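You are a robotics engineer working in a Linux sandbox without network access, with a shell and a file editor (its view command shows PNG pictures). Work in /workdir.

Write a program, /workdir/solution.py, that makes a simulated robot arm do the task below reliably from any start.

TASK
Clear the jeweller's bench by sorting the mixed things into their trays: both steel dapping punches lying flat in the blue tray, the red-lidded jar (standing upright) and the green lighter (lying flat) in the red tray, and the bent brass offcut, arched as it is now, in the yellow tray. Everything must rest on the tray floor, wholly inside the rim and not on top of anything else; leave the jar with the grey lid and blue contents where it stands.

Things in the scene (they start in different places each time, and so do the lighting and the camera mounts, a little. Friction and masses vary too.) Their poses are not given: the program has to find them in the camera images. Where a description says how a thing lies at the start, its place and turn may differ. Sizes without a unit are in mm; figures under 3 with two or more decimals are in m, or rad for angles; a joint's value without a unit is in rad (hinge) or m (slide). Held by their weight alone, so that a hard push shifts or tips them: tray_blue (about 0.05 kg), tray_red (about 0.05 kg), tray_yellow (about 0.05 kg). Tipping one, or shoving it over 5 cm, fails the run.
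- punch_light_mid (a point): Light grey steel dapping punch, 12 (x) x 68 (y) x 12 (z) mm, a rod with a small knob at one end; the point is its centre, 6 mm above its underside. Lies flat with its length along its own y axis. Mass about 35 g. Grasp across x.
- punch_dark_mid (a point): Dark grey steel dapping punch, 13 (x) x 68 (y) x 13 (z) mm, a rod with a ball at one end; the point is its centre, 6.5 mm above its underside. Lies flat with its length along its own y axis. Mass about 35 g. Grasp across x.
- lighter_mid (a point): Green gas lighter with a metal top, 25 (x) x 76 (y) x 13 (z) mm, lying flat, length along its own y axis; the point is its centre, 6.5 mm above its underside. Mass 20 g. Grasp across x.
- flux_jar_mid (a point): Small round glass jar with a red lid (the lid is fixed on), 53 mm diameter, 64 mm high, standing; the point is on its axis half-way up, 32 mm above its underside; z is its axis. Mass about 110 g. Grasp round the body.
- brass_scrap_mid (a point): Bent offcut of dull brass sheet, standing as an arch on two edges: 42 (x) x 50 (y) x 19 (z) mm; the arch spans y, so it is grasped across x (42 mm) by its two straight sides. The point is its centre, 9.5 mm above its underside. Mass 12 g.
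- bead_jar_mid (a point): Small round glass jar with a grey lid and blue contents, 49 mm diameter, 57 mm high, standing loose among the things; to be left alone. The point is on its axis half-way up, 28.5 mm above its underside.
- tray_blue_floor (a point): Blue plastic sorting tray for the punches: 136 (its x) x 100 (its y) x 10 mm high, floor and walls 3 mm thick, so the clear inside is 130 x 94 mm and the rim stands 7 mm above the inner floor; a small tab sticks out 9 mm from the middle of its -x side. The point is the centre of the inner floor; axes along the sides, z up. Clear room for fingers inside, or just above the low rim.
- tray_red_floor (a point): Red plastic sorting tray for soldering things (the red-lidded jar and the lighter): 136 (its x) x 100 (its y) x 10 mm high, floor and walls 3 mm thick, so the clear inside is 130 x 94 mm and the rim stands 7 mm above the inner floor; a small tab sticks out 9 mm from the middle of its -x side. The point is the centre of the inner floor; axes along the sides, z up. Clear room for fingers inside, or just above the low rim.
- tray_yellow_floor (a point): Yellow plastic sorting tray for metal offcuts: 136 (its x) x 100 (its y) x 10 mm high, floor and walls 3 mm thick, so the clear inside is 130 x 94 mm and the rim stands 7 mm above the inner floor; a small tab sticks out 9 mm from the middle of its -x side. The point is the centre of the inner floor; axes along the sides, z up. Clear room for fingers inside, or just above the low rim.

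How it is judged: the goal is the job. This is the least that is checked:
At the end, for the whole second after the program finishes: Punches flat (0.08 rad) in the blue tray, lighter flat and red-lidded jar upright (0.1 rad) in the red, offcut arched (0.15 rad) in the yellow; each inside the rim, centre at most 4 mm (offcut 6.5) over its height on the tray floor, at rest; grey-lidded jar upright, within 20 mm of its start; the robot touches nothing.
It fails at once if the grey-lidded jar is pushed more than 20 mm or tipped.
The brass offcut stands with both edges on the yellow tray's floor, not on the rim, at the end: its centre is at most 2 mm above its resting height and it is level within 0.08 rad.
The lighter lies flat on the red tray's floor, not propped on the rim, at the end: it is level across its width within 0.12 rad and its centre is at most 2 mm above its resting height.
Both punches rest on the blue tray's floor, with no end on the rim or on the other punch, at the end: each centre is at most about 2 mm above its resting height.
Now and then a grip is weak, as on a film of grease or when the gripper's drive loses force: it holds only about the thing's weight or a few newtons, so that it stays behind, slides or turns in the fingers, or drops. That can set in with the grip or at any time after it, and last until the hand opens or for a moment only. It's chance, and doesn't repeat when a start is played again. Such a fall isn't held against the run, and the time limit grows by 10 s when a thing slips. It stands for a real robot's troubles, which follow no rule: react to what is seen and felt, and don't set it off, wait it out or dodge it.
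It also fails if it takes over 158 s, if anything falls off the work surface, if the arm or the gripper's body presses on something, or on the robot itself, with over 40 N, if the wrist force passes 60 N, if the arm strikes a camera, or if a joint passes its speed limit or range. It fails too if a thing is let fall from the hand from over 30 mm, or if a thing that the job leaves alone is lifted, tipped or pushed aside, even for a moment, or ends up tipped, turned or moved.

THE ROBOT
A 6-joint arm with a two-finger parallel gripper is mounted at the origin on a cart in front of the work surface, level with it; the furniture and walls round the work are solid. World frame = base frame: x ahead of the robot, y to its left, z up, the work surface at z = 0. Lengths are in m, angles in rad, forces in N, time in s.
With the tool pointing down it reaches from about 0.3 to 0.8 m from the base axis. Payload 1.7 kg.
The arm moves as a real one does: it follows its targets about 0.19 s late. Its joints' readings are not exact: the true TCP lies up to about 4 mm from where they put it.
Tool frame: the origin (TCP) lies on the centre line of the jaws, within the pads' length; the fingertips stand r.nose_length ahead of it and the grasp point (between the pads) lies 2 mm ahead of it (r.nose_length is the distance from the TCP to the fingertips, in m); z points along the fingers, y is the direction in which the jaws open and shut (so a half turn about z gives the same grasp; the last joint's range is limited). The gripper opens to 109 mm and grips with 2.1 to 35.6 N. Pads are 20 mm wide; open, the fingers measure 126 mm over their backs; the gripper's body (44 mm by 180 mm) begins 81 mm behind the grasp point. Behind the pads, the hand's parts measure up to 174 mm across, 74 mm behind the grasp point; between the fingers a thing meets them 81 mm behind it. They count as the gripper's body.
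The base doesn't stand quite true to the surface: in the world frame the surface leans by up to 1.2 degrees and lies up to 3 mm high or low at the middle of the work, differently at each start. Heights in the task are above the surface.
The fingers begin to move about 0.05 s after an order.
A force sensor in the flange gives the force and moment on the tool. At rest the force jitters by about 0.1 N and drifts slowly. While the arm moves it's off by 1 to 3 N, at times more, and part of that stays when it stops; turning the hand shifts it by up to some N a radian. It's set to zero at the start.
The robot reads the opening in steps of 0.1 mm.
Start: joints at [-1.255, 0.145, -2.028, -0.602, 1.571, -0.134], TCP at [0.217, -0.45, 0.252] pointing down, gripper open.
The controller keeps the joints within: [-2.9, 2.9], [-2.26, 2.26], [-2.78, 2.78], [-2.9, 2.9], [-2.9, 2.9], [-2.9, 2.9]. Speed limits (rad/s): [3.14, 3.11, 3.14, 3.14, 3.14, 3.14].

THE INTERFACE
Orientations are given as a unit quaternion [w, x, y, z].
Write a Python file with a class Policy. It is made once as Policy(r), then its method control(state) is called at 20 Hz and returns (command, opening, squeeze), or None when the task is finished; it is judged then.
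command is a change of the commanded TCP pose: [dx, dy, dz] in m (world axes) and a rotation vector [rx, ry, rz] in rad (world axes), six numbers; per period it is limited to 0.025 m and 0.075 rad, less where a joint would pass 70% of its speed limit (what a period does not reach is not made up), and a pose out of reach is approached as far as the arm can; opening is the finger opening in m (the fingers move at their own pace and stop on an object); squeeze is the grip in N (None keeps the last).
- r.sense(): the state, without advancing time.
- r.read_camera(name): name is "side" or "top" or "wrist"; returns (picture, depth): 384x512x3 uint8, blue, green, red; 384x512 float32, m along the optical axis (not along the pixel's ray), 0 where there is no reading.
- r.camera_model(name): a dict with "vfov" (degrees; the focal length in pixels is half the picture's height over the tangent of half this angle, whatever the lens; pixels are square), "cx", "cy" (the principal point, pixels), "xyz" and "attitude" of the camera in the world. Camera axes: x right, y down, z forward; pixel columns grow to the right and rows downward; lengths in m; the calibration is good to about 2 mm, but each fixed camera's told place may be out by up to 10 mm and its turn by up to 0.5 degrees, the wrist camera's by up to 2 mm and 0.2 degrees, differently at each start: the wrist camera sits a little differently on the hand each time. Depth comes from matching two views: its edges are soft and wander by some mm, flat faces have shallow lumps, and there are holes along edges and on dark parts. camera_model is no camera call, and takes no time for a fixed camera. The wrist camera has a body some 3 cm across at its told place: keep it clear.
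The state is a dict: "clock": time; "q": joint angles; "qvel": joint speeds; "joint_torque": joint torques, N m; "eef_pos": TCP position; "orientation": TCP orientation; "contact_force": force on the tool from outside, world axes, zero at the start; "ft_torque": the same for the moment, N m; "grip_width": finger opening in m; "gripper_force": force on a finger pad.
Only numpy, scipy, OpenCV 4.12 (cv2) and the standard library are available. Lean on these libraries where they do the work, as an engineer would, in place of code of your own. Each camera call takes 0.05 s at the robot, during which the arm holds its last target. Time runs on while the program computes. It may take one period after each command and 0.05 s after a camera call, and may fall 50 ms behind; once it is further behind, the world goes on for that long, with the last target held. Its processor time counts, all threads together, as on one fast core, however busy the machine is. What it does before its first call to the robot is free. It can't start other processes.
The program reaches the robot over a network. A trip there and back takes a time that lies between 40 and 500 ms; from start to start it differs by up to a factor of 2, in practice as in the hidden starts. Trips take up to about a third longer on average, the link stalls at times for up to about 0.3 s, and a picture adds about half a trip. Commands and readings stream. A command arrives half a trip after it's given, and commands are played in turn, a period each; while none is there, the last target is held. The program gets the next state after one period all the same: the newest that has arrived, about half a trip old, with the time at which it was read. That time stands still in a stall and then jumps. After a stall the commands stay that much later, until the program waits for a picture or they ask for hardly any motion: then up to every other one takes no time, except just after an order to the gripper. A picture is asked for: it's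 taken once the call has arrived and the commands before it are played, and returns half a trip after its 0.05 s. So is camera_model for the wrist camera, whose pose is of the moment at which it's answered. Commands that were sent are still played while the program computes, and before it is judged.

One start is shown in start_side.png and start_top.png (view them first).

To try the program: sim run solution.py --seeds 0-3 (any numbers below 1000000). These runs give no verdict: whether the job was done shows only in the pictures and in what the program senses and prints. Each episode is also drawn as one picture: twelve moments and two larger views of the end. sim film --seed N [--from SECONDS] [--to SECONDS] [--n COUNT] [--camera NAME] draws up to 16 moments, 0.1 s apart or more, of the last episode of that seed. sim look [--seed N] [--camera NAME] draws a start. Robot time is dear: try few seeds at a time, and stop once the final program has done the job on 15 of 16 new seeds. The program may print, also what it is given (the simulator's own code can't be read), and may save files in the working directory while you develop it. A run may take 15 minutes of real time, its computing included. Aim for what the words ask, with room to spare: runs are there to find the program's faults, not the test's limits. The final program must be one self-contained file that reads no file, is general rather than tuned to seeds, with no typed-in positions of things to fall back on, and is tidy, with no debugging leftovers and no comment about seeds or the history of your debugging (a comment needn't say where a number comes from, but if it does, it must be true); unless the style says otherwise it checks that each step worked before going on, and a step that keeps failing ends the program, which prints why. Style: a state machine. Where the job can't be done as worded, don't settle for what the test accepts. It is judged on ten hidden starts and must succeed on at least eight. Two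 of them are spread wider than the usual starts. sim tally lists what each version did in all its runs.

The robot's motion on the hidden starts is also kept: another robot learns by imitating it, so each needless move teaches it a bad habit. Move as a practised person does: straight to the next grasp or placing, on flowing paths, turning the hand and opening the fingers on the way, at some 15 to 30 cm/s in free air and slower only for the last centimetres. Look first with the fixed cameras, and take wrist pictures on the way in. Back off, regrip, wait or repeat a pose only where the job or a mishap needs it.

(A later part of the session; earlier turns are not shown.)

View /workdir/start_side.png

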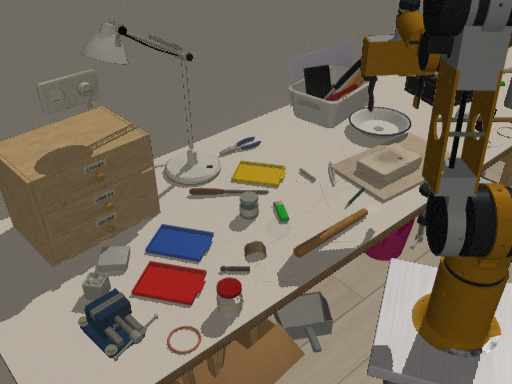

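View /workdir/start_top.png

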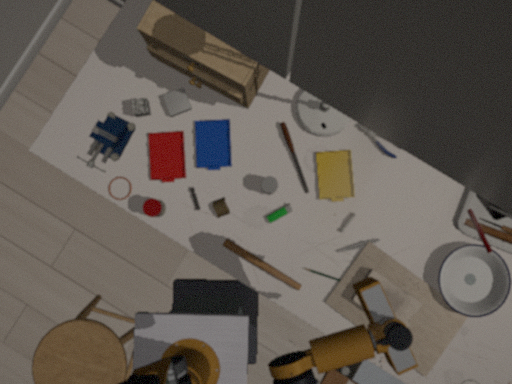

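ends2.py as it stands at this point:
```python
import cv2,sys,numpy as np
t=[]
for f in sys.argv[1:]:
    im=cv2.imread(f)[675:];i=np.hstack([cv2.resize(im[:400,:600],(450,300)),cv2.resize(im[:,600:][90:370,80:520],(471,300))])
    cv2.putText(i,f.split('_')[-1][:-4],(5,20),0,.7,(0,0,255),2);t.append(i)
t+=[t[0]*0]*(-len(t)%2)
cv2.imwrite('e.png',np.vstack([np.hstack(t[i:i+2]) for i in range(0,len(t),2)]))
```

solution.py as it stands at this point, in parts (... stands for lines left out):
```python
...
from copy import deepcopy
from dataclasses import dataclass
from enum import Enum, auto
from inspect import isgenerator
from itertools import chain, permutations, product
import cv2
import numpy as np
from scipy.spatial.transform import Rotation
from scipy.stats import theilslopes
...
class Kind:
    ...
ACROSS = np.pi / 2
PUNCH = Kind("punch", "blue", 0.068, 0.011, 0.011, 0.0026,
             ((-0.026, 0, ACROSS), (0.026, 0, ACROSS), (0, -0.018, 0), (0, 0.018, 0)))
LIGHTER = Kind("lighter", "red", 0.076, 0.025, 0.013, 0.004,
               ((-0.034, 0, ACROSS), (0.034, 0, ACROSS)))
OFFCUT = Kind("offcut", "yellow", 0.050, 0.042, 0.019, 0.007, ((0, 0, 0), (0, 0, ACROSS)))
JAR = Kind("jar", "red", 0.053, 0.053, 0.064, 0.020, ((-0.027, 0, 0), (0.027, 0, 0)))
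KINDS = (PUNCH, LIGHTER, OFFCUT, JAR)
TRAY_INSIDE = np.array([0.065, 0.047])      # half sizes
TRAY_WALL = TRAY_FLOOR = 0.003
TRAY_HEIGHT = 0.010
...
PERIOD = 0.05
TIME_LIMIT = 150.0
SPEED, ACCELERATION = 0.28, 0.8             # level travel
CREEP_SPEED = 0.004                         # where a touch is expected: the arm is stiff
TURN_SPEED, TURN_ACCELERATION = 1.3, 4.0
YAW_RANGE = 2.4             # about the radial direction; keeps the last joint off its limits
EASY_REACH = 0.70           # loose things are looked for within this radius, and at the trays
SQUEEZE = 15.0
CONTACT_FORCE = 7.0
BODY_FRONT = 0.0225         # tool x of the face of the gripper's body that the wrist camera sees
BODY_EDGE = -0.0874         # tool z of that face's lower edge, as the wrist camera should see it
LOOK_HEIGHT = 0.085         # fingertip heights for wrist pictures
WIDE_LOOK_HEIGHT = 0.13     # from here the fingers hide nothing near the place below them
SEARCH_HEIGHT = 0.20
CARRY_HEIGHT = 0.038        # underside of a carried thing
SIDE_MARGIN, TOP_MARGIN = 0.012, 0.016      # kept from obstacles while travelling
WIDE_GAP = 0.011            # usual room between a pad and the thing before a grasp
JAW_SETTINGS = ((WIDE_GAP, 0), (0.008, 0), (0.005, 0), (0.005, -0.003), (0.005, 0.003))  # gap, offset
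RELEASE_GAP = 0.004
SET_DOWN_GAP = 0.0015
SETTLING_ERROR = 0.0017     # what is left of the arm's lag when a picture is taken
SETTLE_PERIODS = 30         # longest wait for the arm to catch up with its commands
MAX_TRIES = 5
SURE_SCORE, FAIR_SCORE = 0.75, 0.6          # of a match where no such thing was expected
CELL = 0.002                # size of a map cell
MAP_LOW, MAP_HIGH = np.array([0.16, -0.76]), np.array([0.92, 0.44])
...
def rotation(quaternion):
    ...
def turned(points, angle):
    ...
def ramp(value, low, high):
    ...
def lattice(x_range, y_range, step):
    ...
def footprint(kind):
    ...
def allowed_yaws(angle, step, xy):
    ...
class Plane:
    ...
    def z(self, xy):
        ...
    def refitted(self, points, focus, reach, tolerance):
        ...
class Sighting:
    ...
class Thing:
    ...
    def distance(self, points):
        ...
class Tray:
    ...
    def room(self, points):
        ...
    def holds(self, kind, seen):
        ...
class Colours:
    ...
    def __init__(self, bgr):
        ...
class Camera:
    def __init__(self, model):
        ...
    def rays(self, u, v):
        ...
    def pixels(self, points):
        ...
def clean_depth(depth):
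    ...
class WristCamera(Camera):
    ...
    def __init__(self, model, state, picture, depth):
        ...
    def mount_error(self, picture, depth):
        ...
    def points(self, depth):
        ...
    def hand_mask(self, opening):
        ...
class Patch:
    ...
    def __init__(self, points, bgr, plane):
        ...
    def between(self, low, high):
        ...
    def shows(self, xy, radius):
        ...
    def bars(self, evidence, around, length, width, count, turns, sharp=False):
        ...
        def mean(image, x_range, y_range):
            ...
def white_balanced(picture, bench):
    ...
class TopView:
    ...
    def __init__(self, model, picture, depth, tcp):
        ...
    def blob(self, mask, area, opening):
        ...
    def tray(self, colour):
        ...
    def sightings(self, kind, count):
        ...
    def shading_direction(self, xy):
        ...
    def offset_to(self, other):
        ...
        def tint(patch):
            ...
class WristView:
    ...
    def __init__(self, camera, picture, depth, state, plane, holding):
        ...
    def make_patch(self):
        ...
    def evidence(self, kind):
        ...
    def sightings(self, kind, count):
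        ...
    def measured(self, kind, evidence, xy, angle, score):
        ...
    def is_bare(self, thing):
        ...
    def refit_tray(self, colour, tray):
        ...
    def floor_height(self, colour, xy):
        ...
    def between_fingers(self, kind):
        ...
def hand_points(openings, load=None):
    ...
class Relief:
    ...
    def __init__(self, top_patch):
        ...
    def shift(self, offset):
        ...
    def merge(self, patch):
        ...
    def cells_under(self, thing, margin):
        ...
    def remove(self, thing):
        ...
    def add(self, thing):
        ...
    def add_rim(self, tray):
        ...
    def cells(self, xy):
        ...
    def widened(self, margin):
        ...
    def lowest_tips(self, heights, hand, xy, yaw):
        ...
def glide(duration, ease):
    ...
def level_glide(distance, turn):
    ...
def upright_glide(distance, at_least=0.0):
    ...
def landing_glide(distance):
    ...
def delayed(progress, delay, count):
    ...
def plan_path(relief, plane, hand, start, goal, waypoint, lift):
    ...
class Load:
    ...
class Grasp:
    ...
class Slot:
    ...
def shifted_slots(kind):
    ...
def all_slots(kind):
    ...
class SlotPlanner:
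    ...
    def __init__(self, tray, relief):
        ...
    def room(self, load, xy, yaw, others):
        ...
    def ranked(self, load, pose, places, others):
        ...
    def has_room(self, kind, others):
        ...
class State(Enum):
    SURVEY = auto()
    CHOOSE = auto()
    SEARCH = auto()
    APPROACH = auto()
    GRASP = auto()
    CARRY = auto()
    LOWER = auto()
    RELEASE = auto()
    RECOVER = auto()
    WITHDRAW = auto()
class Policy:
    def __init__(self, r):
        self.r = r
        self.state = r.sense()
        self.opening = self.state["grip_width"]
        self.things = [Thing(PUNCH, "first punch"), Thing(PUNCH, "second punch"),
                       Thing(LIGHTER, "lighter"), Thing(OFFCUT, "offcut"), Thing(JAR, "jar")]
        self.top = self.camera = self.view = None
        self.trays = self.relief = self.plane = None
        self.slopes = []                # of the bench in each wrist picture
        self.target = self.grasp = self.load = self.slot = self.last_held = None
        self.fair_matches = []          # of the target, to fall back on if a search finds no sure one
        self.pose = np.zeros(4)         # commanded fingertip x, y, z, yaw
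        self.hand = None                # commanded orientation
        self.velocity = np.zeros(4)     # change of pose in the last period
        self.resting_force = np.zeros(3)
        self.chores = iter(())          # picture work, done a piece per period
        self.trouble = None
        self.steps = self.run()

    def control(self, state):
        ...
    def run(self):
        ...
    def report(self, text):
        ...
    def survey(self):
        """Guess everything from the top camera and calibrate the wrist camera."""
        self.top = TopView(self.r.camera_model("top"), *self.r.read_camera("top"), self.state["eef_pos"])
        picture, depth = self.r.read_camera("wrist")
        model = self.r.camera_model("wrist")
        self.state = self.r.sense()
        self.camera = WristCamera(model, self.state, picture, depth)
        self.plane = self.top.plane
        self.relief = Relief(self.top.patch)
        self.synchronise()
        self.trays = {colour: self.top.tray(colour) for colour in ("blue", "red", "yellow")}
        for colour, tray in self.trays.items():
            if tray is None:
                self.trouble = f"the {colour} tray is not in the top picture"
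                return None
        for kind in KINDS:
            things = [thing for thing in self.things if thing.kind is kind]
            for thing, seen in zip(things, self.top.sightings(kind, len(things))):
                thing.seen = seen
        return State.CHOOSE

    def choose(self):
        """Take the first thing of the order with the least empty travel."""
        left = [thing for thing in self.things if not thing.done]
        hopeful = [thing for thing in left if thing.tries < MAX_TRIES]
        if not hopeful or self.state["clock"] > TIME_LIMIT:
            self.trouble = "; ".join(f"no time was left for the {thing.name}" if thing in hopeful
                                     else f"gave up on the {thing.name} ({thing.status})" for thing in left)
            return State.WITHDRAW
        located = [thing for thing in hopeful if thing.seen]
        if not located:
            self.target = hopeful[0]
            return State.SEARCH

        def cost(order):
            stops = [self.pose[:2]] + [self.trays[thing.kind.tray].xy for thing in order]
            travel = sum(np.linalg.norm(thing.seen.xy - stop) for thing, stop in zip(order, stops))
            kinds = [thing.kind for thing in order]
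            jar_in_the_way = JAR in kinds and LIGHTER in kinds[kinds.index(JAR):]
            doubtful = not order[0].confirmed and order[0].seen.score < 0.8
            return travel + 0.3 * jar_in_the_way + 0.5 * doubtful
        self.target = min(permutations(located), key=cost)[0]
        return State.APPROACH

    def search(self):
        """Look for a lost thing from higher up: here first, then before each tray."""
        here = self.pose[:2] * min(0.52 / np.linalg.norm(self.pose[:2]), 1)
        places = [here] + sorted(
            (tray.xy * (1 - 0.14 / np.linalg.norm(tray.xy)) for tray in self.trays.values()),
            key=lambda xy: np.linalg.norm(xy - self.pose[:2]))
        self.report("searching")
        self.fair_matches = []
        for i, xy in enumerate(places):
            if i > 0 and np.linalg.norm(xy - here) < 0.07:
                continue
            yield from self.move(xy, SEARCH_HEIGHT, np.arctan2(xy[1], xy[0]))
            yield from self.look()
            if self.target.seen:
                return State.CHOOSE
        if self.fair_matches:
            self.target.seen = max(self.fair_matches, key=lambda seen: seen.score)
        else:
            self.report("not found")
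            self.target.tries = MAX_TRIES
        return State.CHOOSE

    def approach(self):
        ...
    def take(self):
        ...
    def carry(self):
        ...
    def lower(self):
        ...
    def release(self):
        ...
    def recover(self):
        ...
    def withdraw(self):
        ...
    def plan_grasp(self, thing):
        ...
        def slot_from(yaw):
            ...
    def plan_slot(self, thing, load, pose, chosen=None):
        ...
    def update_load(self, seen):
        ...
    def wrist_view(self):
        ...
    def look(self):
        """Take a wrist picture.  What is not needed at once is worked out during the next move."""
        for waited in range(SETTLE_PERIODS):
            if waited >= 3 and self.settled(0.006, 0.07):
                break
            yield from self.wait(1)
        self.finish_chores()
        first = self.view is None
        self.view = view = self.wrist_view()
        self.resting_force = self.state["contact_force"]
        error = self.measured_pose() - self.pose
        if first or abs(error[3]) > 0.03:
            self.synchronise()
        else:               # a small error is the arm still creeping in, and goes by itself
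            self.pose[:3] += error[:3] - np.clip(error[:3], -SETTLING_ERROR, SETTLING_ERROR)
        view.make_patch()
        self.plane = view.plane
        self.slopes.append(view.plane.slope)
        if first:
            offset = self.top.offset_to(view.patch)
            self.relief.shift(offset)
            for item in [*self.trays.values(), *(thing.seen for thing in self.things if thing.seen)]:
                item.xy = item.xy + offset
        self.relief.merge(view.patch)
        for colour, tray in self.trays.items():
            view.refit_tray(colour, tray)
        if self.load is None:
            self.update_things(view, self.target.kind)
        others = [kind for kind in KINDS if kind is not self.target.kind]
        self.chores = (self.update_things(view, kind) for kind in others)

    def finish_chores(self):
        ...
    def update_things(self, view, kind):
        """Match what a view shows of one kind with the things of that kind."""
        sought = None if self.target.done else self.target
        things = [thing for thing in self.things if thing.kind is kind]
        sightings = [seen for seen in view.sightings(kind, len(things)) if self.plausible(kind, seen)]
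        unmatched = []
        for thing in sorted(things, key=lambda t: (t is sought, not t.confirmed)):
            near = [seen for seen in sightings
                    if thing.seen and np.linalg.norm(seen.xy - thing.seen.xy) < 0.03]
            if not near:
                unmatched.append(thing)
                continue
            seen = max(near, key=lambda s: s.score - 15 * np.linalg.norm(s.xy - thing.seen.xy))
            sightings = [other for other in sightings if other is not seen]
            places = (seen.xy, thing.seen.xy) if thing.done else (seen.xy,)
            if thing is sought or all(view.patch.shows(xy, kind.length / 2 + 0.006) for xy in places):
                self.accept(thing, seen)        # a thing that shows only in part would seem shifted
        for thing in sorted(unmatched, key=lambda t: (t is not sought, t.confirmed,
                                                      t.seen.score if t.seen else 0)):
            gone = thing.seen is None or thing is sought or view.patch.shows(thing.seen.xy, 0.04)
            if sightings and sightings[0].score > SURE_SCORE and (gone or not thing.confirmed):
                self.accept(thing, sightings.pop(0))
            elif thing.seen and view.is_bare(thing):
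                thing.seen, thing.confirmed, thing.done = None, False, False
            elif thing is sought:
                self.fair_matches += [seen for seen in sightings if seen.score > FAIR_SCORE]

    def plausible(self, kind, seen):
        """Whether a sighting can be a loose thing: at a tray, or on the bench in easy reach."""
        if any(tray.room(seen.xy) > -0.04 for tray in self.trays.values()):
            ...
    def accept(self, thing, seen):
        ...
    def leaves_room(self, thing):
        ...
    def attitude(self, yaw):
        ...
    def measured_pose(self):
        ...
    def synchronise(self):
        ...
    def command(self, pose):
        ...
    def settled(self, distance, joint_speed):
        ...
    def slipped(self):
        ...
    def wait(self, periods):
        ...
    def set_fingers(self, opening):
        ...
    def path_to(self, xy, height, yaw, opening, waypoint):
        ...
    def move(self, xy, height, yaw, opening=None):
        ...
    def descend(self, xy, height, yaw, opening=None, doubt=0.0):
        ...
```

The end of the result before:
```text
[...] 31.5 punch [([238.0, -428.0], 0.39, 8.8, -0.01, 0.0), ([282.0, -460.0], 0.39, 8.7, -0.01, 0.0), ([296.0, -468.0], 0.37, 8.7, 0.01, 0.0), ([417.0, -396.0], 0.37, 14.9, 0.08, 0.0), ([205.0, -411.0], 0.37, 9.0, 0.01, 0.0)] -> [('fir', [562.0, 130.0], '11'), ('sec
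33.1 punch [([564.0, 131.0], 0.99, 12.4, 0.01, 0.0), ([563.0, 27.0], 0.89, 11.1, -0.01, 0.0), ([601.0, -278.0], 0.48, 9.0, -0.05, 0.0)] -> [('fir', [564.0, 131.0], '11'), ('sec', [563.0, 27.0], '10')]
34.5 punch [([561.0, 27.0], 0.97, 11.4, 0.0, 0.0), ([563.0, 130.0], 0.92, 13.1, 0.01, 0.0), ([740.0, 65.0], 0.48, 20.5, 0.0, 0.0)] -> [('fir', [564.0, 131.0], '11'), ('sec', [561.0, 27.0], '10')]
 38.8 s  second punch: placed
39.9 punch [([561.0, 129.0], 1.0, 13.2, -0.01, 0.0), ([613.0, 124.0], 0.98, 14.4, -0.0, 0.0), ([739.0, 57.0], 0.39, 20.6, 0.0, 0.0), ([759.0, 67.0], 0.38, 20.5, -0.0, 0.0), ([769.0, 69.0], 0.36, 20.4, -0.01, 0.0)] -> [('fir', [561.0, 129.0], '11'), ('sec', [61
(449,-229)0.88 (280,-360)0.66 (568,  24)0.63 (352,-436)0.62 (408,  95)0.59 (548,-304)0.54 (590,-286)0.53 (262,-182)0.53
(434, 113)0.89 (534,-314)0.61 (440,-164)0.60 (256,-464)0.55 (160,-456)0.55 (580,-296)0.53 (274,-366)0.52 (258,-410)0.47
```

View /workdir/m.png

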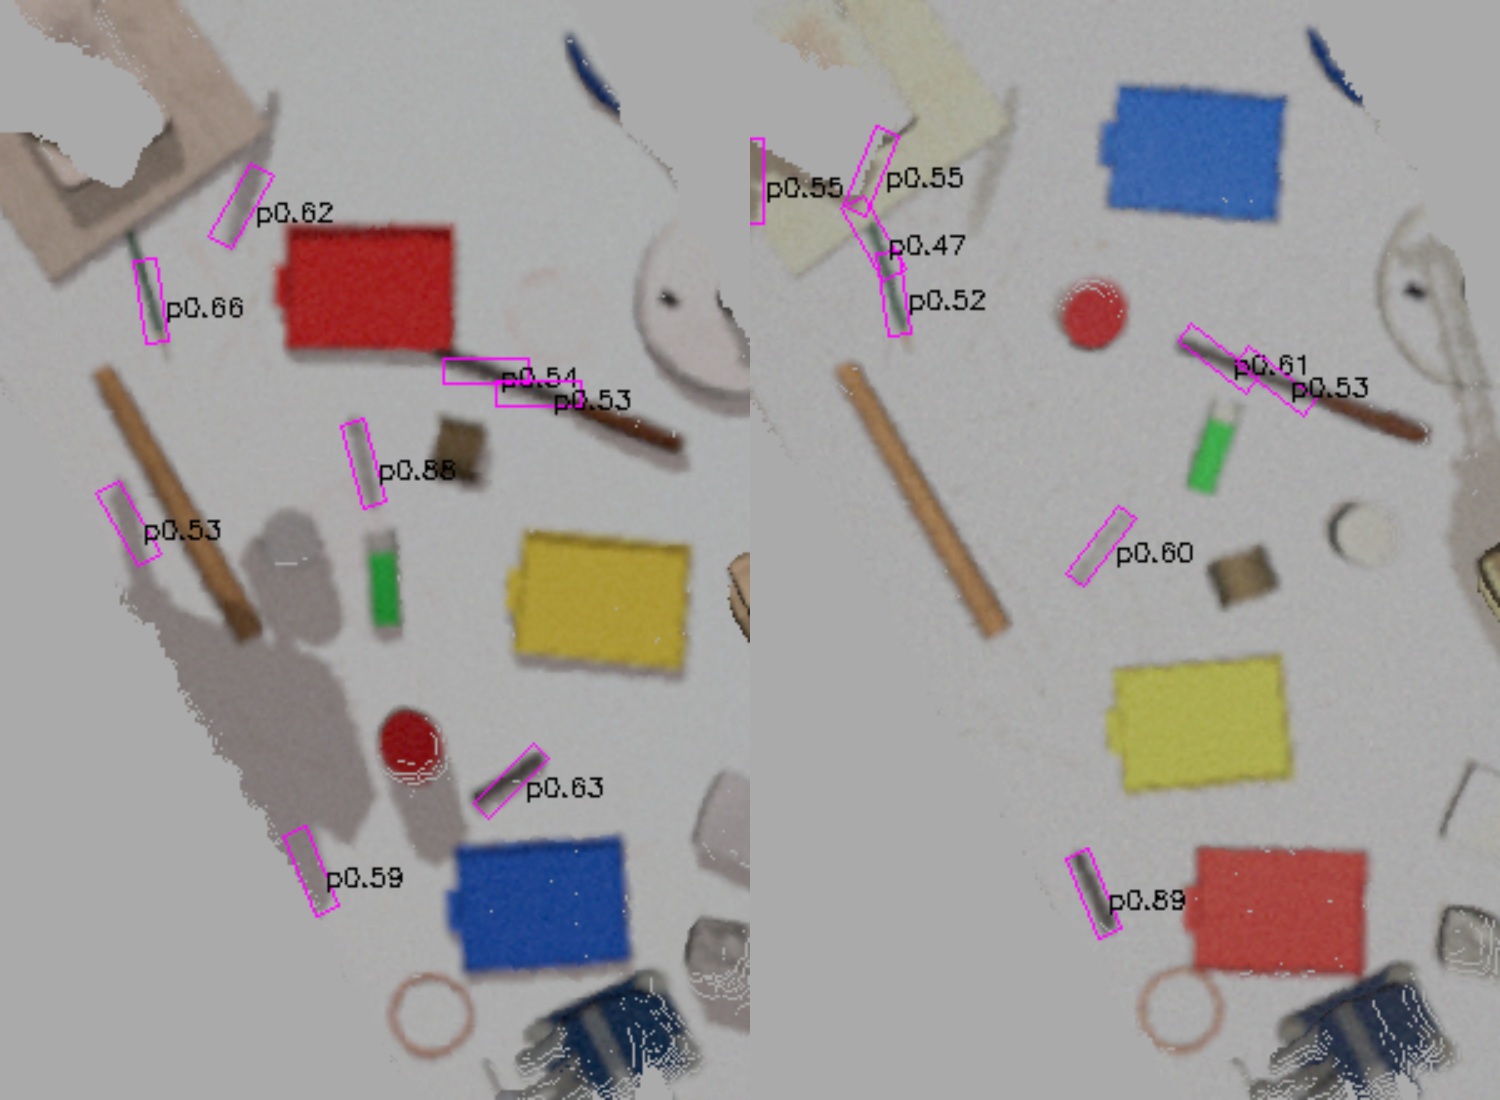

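```bash
cd /workdir; export OMP_NUM_THREADS=1 OPENBLAS_NUM_THREADS=1; cp solution.py sol_d.py
python - <<'E'
s=open('solution.py').read()
def rep(a,b):
    global s
    assert s.count(a)==1,a
    s=s.replace(a,b)
rep("""            for thing, seen in zip(things, self.top.sightings(kind, len(things))):
                thing.seen = seen
""","""            guesses = self.top.sightings(kind, 2 * len(things))
            for thing, seen in zip(things, guesses):
                thing.seen = seen
            self.spares[kind] = [seen for seen in guesses[len(things):] if seen.score > 0.5]
""")
rep("""        self.fair_matches = []          # of""","""        self.spares = {}                # the top camera's next best guesses for each kind
        self.fair_matches = []          # of""")
rep("""        located = [thing for thing in hopeful if thing.seen]
""","""        for thing in hopeful:
            if thing.seen is None and self.spares[thing.kind]:
                thing.seen = self.spares[thing.kind].pop(0)
        located = [thing for thing in hopeful if thing.seen]
""")
rep("""            for item in [*self.trays.values(), *(thing.seen for thing in self.things if thing.seen)]:
""","""            guesses = [thing.seen for thing in self.things if thing.seen]
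            for item in chain(self.trays.values(), guesses, *self.spares.values()):
""")
rep("""                    if thing.seen and np.linalg.norm(seen.xy - thing.seen.xy) < 0.03]
""","""                    if thing.seen and np.linalg.norm(seen.xy - thing.seen.xy) < 0.03
                    and (thing.confirmed or seen.score + thing.seen.score > SURE_SCORE + FAIR_SCORE)]
""")
rep("""                self.fair_matches += [seen for seen in sightings if seen.score > FAIR_SCORE]
""","""                self.fair_matches += [seen for seen in sightings if seen.score > FAIR_SCORE]
        needed = not all(thing.confirmed for thing in things)
        self.spares[kind] = [seen for seen in self.spares[kind]
                             if needed and not view.is_bare(Thing(kind, kind.name, seen))]
""")
rep("self.target.seen = max(self.fair_matches, key=lambda seen: seen.score)","self.accept(self.target, max(self.fair_matches, key=lambda seen: seen.score))")
open('solution.py','w').write(s)
E
md5sum solution.py; awk 'length>110' solution.py; python -m pyflakes solution.py 2>&1 | head; sim run solution.py --seeds 400,403 | grep -v drawn
```

```text
86f16d5c7ce2c733f8ab8d63d80d5d68  solution.py
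seed 400: ran (37.7 s, 0.17 s of it while the program computed)
  peaks (forces smoothed over 0.04 s; joint_speed as a share of its limit): {'wrist_N': 7.06, 'joint_speed': 0.46}
  printed:
      8.3 s  offcut: placed
     15.4 s  lighter: placed
     21.8 s  first punch: placed
     28.2 s  jar: placed
     35.2 s  second punch: placed
    Done: all five things are in their trays.
seed 403: ran (37.98 s, 0.06 s of it while the program computed)
  peaks (forces smoothed over 0.04 s; joint_speed as a share of its limit): {'wrist_N': 6.61, 'joint_speed': 0.52}
  printed:
      7.8 s  lighter: placed
     15.0 s  first punch: placed
     22.3 s  jar: placed
     28.8 s  offcut: placed
     35.3 s  second punch: placed
    Done: all five things are in their trays.
2 run
```

```bash
cd /workdir; sim run solution.py --seeds 500-507 | grep -v drawn;python ends2.py pics/film_*_50[0-7].png
```

View /workdir/e.png

```text
seed 500: ran (38.67 s, 0.11 s of it while the program computed)
  peaks (forces smoothed over 0.04 s; joint_speed as a share of its limit): {'wrist_N': 7.09, 'joint_speed': 0.32}
  printed:
      7.8 s  lighter: placed
     13.9 s  offcut: placed
     20.6 s  jar: placed
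     28.1 s  first punch: placed
     36.2 s  second punch: placed
    Done: all five things are in their trays.
seed 501: ran (36.08 s, 0.28 s of it while the program computed)
  peaks (forces smoothed over 0.04 s; joint_speed as a share of its limit): {'wrist_N': 6.37, 'joint_speed': 0.41}
  printed:
      7.1 s  lighter: placed
     13.3 s  jar: placed
     20.2 s  second punch: placed
     26.8 s  offcut: placed
     33.4 s  first punch: placed
    Done: all five things are in their trays.
seed 502: ran (39.77 s, 0.23 s of it while the program computed)
  peaks (forces smoothed over 0.04 s; joint_speed as a share of its limit): {'wrist_N': 6.48, 'joint_speed': 0.5}
  printed:
      7.3 s  second punch: placed
     14.9 s  first punch: placed
     22.5 s  lighter: placed
     28.8 s  jar: placed
     37.3 s  offcut: placed
    Done: all five things are in their trays.
seed 503: ran (34.61 s, 0.11 s of it while the program computed)
  peaks (forces smoothed over 0.04 s; joint_speed as a share of its limit): {'wrist_N': 7.09, 'joint_speed': 0.38}
  printed:
      7.3 s  lighter: placed
     13.4 s  jar: placed
     19.7 s  offcut: placed
     25.5 s  first punch: placed
     32.1 s  second punch: placed
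    Done: all five things are in their trays.
seed 504: ran (37.55 s, 0.12 s of it while the program computed)
  peaks (forces smoothed over 0.04 s; joint_speed as a share of its limit): {'wrist_N': 6.42, 'joint_speed': 0.53}
  printed:
      7.0 s  lighter: placed
     13.5 s  offcut: placed
     20.6 s  second punch: placed
     27.4 s  jar: placed
     35.0 s  first punch: placed
    Done: all five things are in their trays.
seed 505: ran (36.2 s, 0.1 s of it while the program computed)
  peaks (forces smoothed over 0.04 s; joint_speed as a share of its limit): {'wrist_N': 6.74, 'joint_speed': 0.36}
  printed:
      7.4 s  offcut: placed
     13.7 s  second punch: placed
     19.8 s  first punch: placed
     27.1 s  lighter: placed
     33.8 s  jar: placed
    Done: all five things are in their trays.
seed 506: ran (38.23 s, 0.17 s of it while the program computed)
  peaks (forces smoothed over 0.04 s; joint_speed as a share of its limit): {'wrist_N': 6.66, 'joint_speed': 0.45}
  printed:
      9.1 s  jar: placed
     15.6 s  offcut: placed
     21.5 s  lighter: placed
     28.9 s  second punch: placed
     35.7 s  first punch: placed
    Done: all five things are in their trays.
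seed 507: ran (38.98 s, 0.06 s of it while the program computed)
  peaks (forces smoothed over 0.04 s; joint_speed as a share of its limit): {'wrist_N': 7.16, 'joint_speed': 0.53}
  printed:
      8.1 s  first punch: placed
     15.2 s  jar: placed
     21.9 s  lighter: placed
     29.7 s  second punch: placed
     36.4 s  offcut: placed
    Done: all five things are in their trays.
8 run
```

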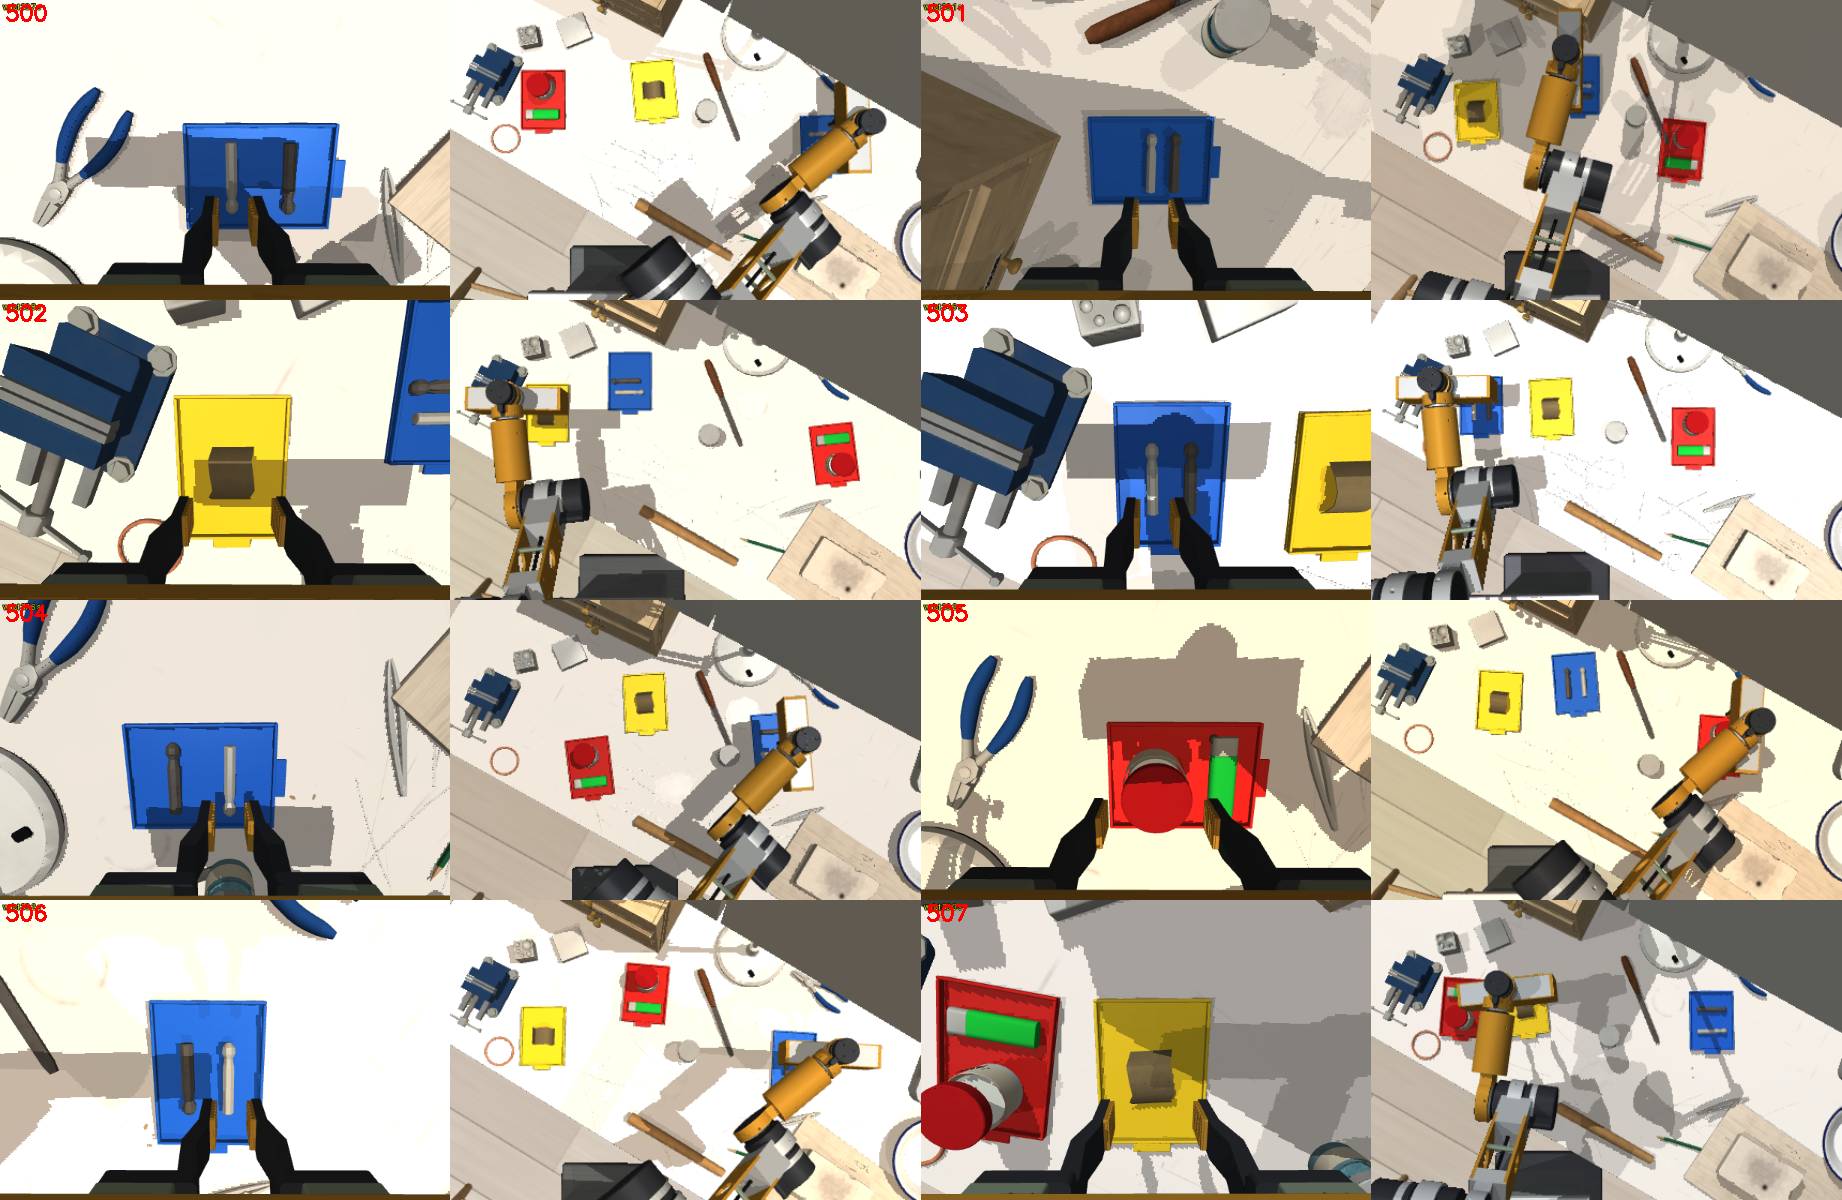

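```bash
cd /workdir; sim run solution.py --seeds 508-515 | grep -v drawn;python ends2.py pics/film_*_50[89].png pics/film_*_51[0-5].png
```

View /workdir/e.png

```text
seed 508: ran (37.27 s, 0.05 s of it while the program computed)
  peaks (forces smoothed over 0.04 s; joint_speed as a share of its limit): {'wrist_N': 6.82, 'joint_speed': 0.4}
  printed:
      7.1 s  first punch: placed
     14.7 s  lighter: placed
     22.1 s  second punch: placed
     28.4 s  jar: placed
     34.7 s  offcut: placed
    Done: all five things are in their trays.
seed 509: ran (38.22 s, 0.28 s of it while the program computed)
  peaks (forces smoothed over 0.04 s; joint_speed as a share of its limit): {'wrist_N': 6.6, 'joint_speed': 0.34}
  printed:
      7.1 s  second punch: placed
     13.3 s  lighter: placed
     17.0 s  first punch: slipped out of the fingers
     22.8 s  first punch: placed
     29.1 s  offcut: placed
     35.9 s  jar: placed
    Done: all five things are in their trays.
seed 510: ran (38.9 s, 0.23 s of it while the program computed)
  peaks (forces smoothed over 0.04 s; joint_speed as a share of its limit): {'wrist_N': 6.61, 'joint_speed': 0.39}
  printed:
      7.5 s  first punch: placed
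     12.0 s  offcut: slipped out of the fingers
     13.3 s  offcut: not where it was expected
     13.3 s  offcut: searching
     17.6 s  offcut: not found
     23.7 s  lighter: placed
     29.5 s  jar: placed
     36.8 s  second punch: placed
    Stopped: gave up on the offcut (not found).
seed 511: ran (33.29 s, 0.3 s of it while the program computed)
  peaks (forces smoothed over 0.04 s; joint_speed as a share of its limit): {'wrist_N': 6.94, 'joint_speed': 0.5}
  printed:
      6.5 s  second punch: placed
     11.8 s  first punch: placed
     18.1 s  offcut: placed
     25.0 s  lighter: placed
     30.9 s  jar: placed
    Done: all five things are in their trays.
seed 512: ran (40.03 s, 0.22 s of it while the program computed)
  peaks (forces smoothed over 0.04 s; joint_speed as a share of its limit): {'wrist_N': 6.33, 'joint_speed': 0.5}
  printed:
      7.5 s  first punch: placed
     13.9 s  lighter: placed
     20.5 s  offcut: placed
     27.5 s  second punch: placed
     31.4 s  jar: slipped out of the fingers
     37.6 s  jar: placed
    Done: all five things are in their trays.
seed 513: ran (38.07 s, 0.24 s of it while the program computed)
  peaks (forces smoothed over 0.04 s; joint_speed as a share of its limit): {'wrist_N': 7.26, 'joint_speed': 0.45}
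  printed:
      7.2 s  lighter: placed
     14.4 s  second punch: placed
     20.9 s  first punch: placed
     27.8 s  jar: placed
     35.6 s  offcut: placed
    Done: all five things are in their trays.
seed 514: ran (36.73 s, 0.48 s of it while the program computed)
  peaks (forces smoothed over 0.04 s; joint_speed as a share of its limit): {'wrist_N': 6.3, 'joint_speed': 0.39}
  printed:
      7.6 s  first punch: placed
     13.7 s  lighter: placed
     19.2 s  jar: placed
     25.9 s  offcut: placed
     34.2 s  second punch: placed
    Done: all five things are in their trays.
seed 515: ran (35.49 s, 0.38 s of it while the program computed)
  peaks (forces smoothed over 0.04 s; joint_speed as a share of its limit): {'wrist_N': 6.45, 'joint_speed': 0.43}
  printed:
      6.9 s  first punch: placed
     12.9 s  offcut: placed
     19.1 s  lighter: placed
     26.2 s  second punch: placed
     32.8 s  jar: placed
    Done: all five things are in their trays.
8 run
```

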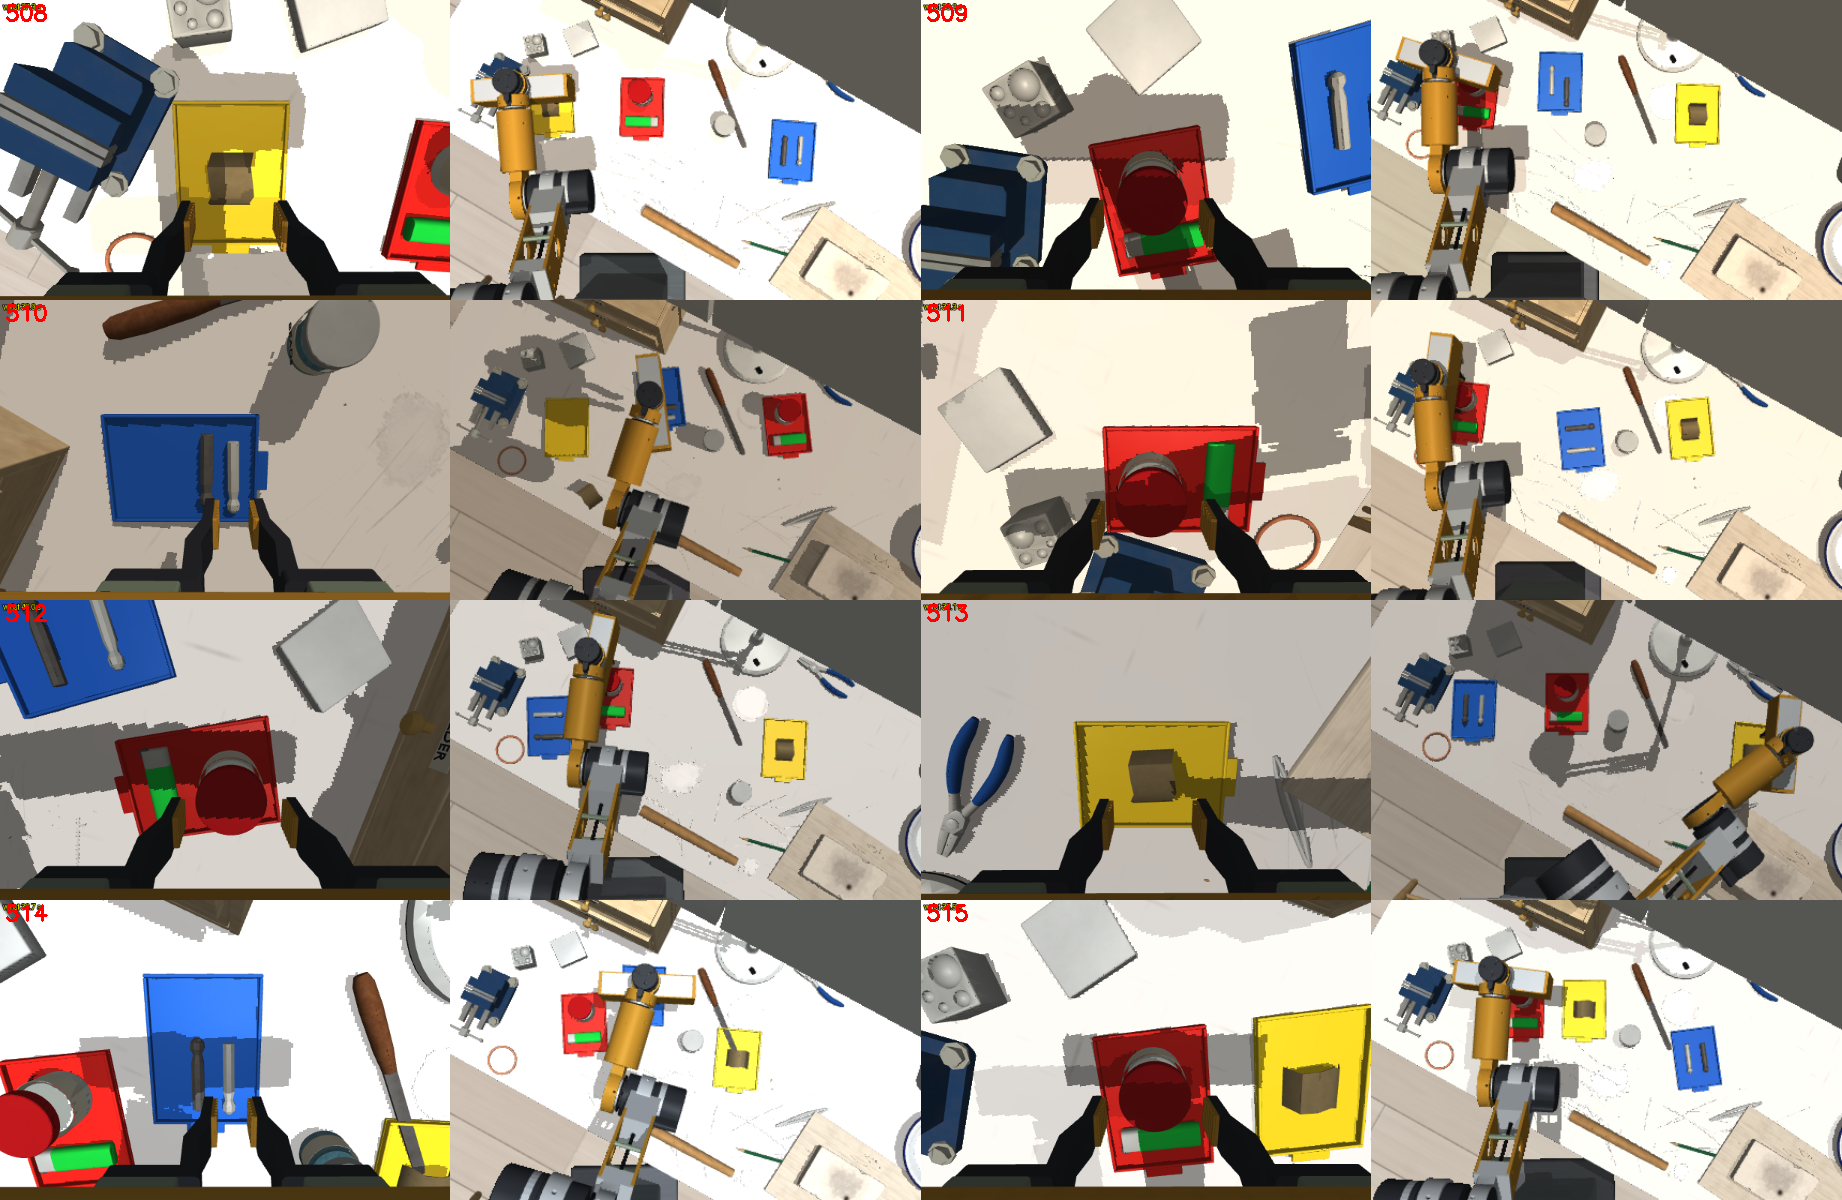

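```bash
cd /workdir; sim film --seed 510 --from 10.6 --to 13.6 --n 16 --camera wrist; sim tally | tail -15
```

```text
picture: /workdir/pics/part_1_510.png
versions 1-9: 38 runs
version 10, devdrop.py: 3 runs, on seeds 12-14; peak wrist force 50 N, highest fall 14 mm, largest shift of a thing to be left alone 0 mm
version 11, devdrop.py: 4 runs, on seeds 13-16; peak wrist force 36 N, highest fall 14 mm, largest shift of a thing to be left alone 0 mm
version 12, devtouch.py: 8 runs, on seeds 8-15; peak wrist force 25 N, highest fall 0 mm, largest shift of a thing to be left alone 0 mm
version 13, solution.py: 8 runs, on seeds 100-107; peak wrist force 8 N, highest fall 1 mm, largest shift of a thing to be left alone 0 mm
version 14, dev.py: 1 runs, on seeds 105; peak wrist force 7 N, highest fall 0 mm, largest shift of a thing to be left alone 0 mm
version 15, solution.py: 9 runs, on seeds 105,200-207; peak wrist force 12 N, highest fall 1 mm, largest shift of a thing to be left alone 0 mm
version 16, dev.py: 3 runs, on seeds 202,206-207; peak wrist force 7 N, highest fall 1 mm, largest shift of a thing to be left alone 0 mm
version 17, solution.py: 8 runs, on seeds 300-307; peak wrist force 7 N, highest fall 0 mm, largest shift of a thing to be left alone 0 mm
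version 18, dev.py: 1 runs, on seeds 301; peak wrist force 7 N, highest fall 0 mm, largest shift of a thing to be left alone 0 mm
version 19, solution.py: 8 runs, on seeds 301,400-406; peak wrist force 7 N, highest fall 0 mm, largest shift of a thing to be left alone 0 mm
version 20, dev.py: 2 runs, on seeds 400,403; peak wrist force 7 N, highest fall 0 mm, largest shift of a thing to be left alone 0 mm
version 21, solution.py as it stands: 18 runs, on seeds 400,403,500-515; peak wrist force 7 N, highest fall 32 mm, largest shift of a thing to be left alone 0 mm
```

View /workdir/pics/part_1_510.png

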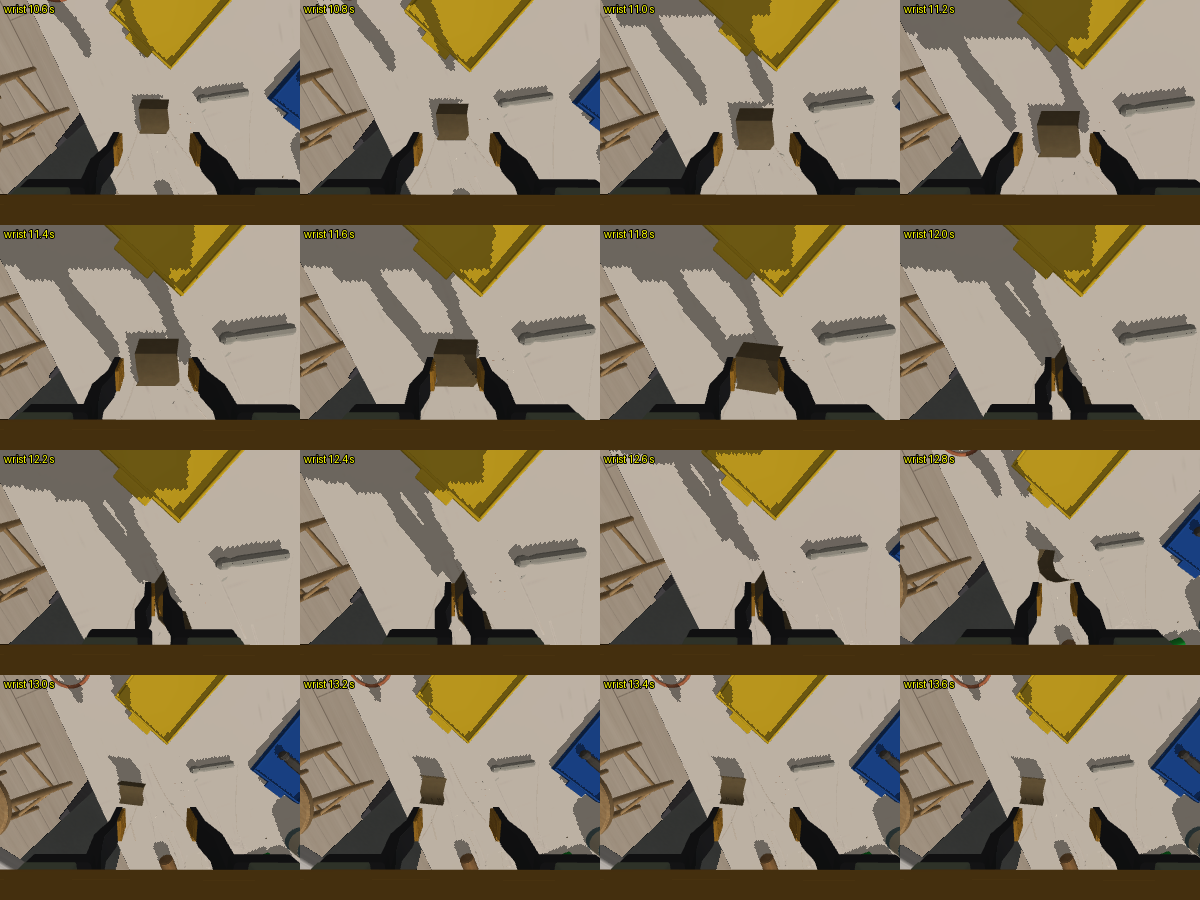

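```bash
cd /workdir; md5sum solution.py; wc -l solution.py; grep -n -i -E 'seed|debug|todo|open\(|pickle|bends' solution.py; grep -n -E '^(import|from)|print\(' solution.py
```

```text
86f16d5c7ce2c733f8ab8d63d80d5d68  solution.py
1336 solution.py
502:            if kind is OFFCUT:      # its length runs where the arch bends most
686:    Poses are fingertip (x, y, z, yaw).  The path bends round tall things where that is shorter
8:from copy import deepcopy
9:from dataclasses import dataclass
10:from enum import Enum, auto
11:from inspect import isgenerator
12:from itertools import chain, permutations, product
14:import cv2
15:import numpy as np
16:from scipy.spatial.transform import Rotation
17:from scipy.stats import theilslopes
104:def footprint(kind):
185:        outline = seen.xy + turned(footprint(kind), seen.angle)
597:        parts.append((footprint(load.kind) + (load.ahead, 0), -load.hang))
877:        print(f"Stopped: {self.trouble}." if self.trouble else "Done: all five things are in their trays.")
881:        print(f"{self.state['clock']:5.1f} s  {self.target.name}: {text}")
```

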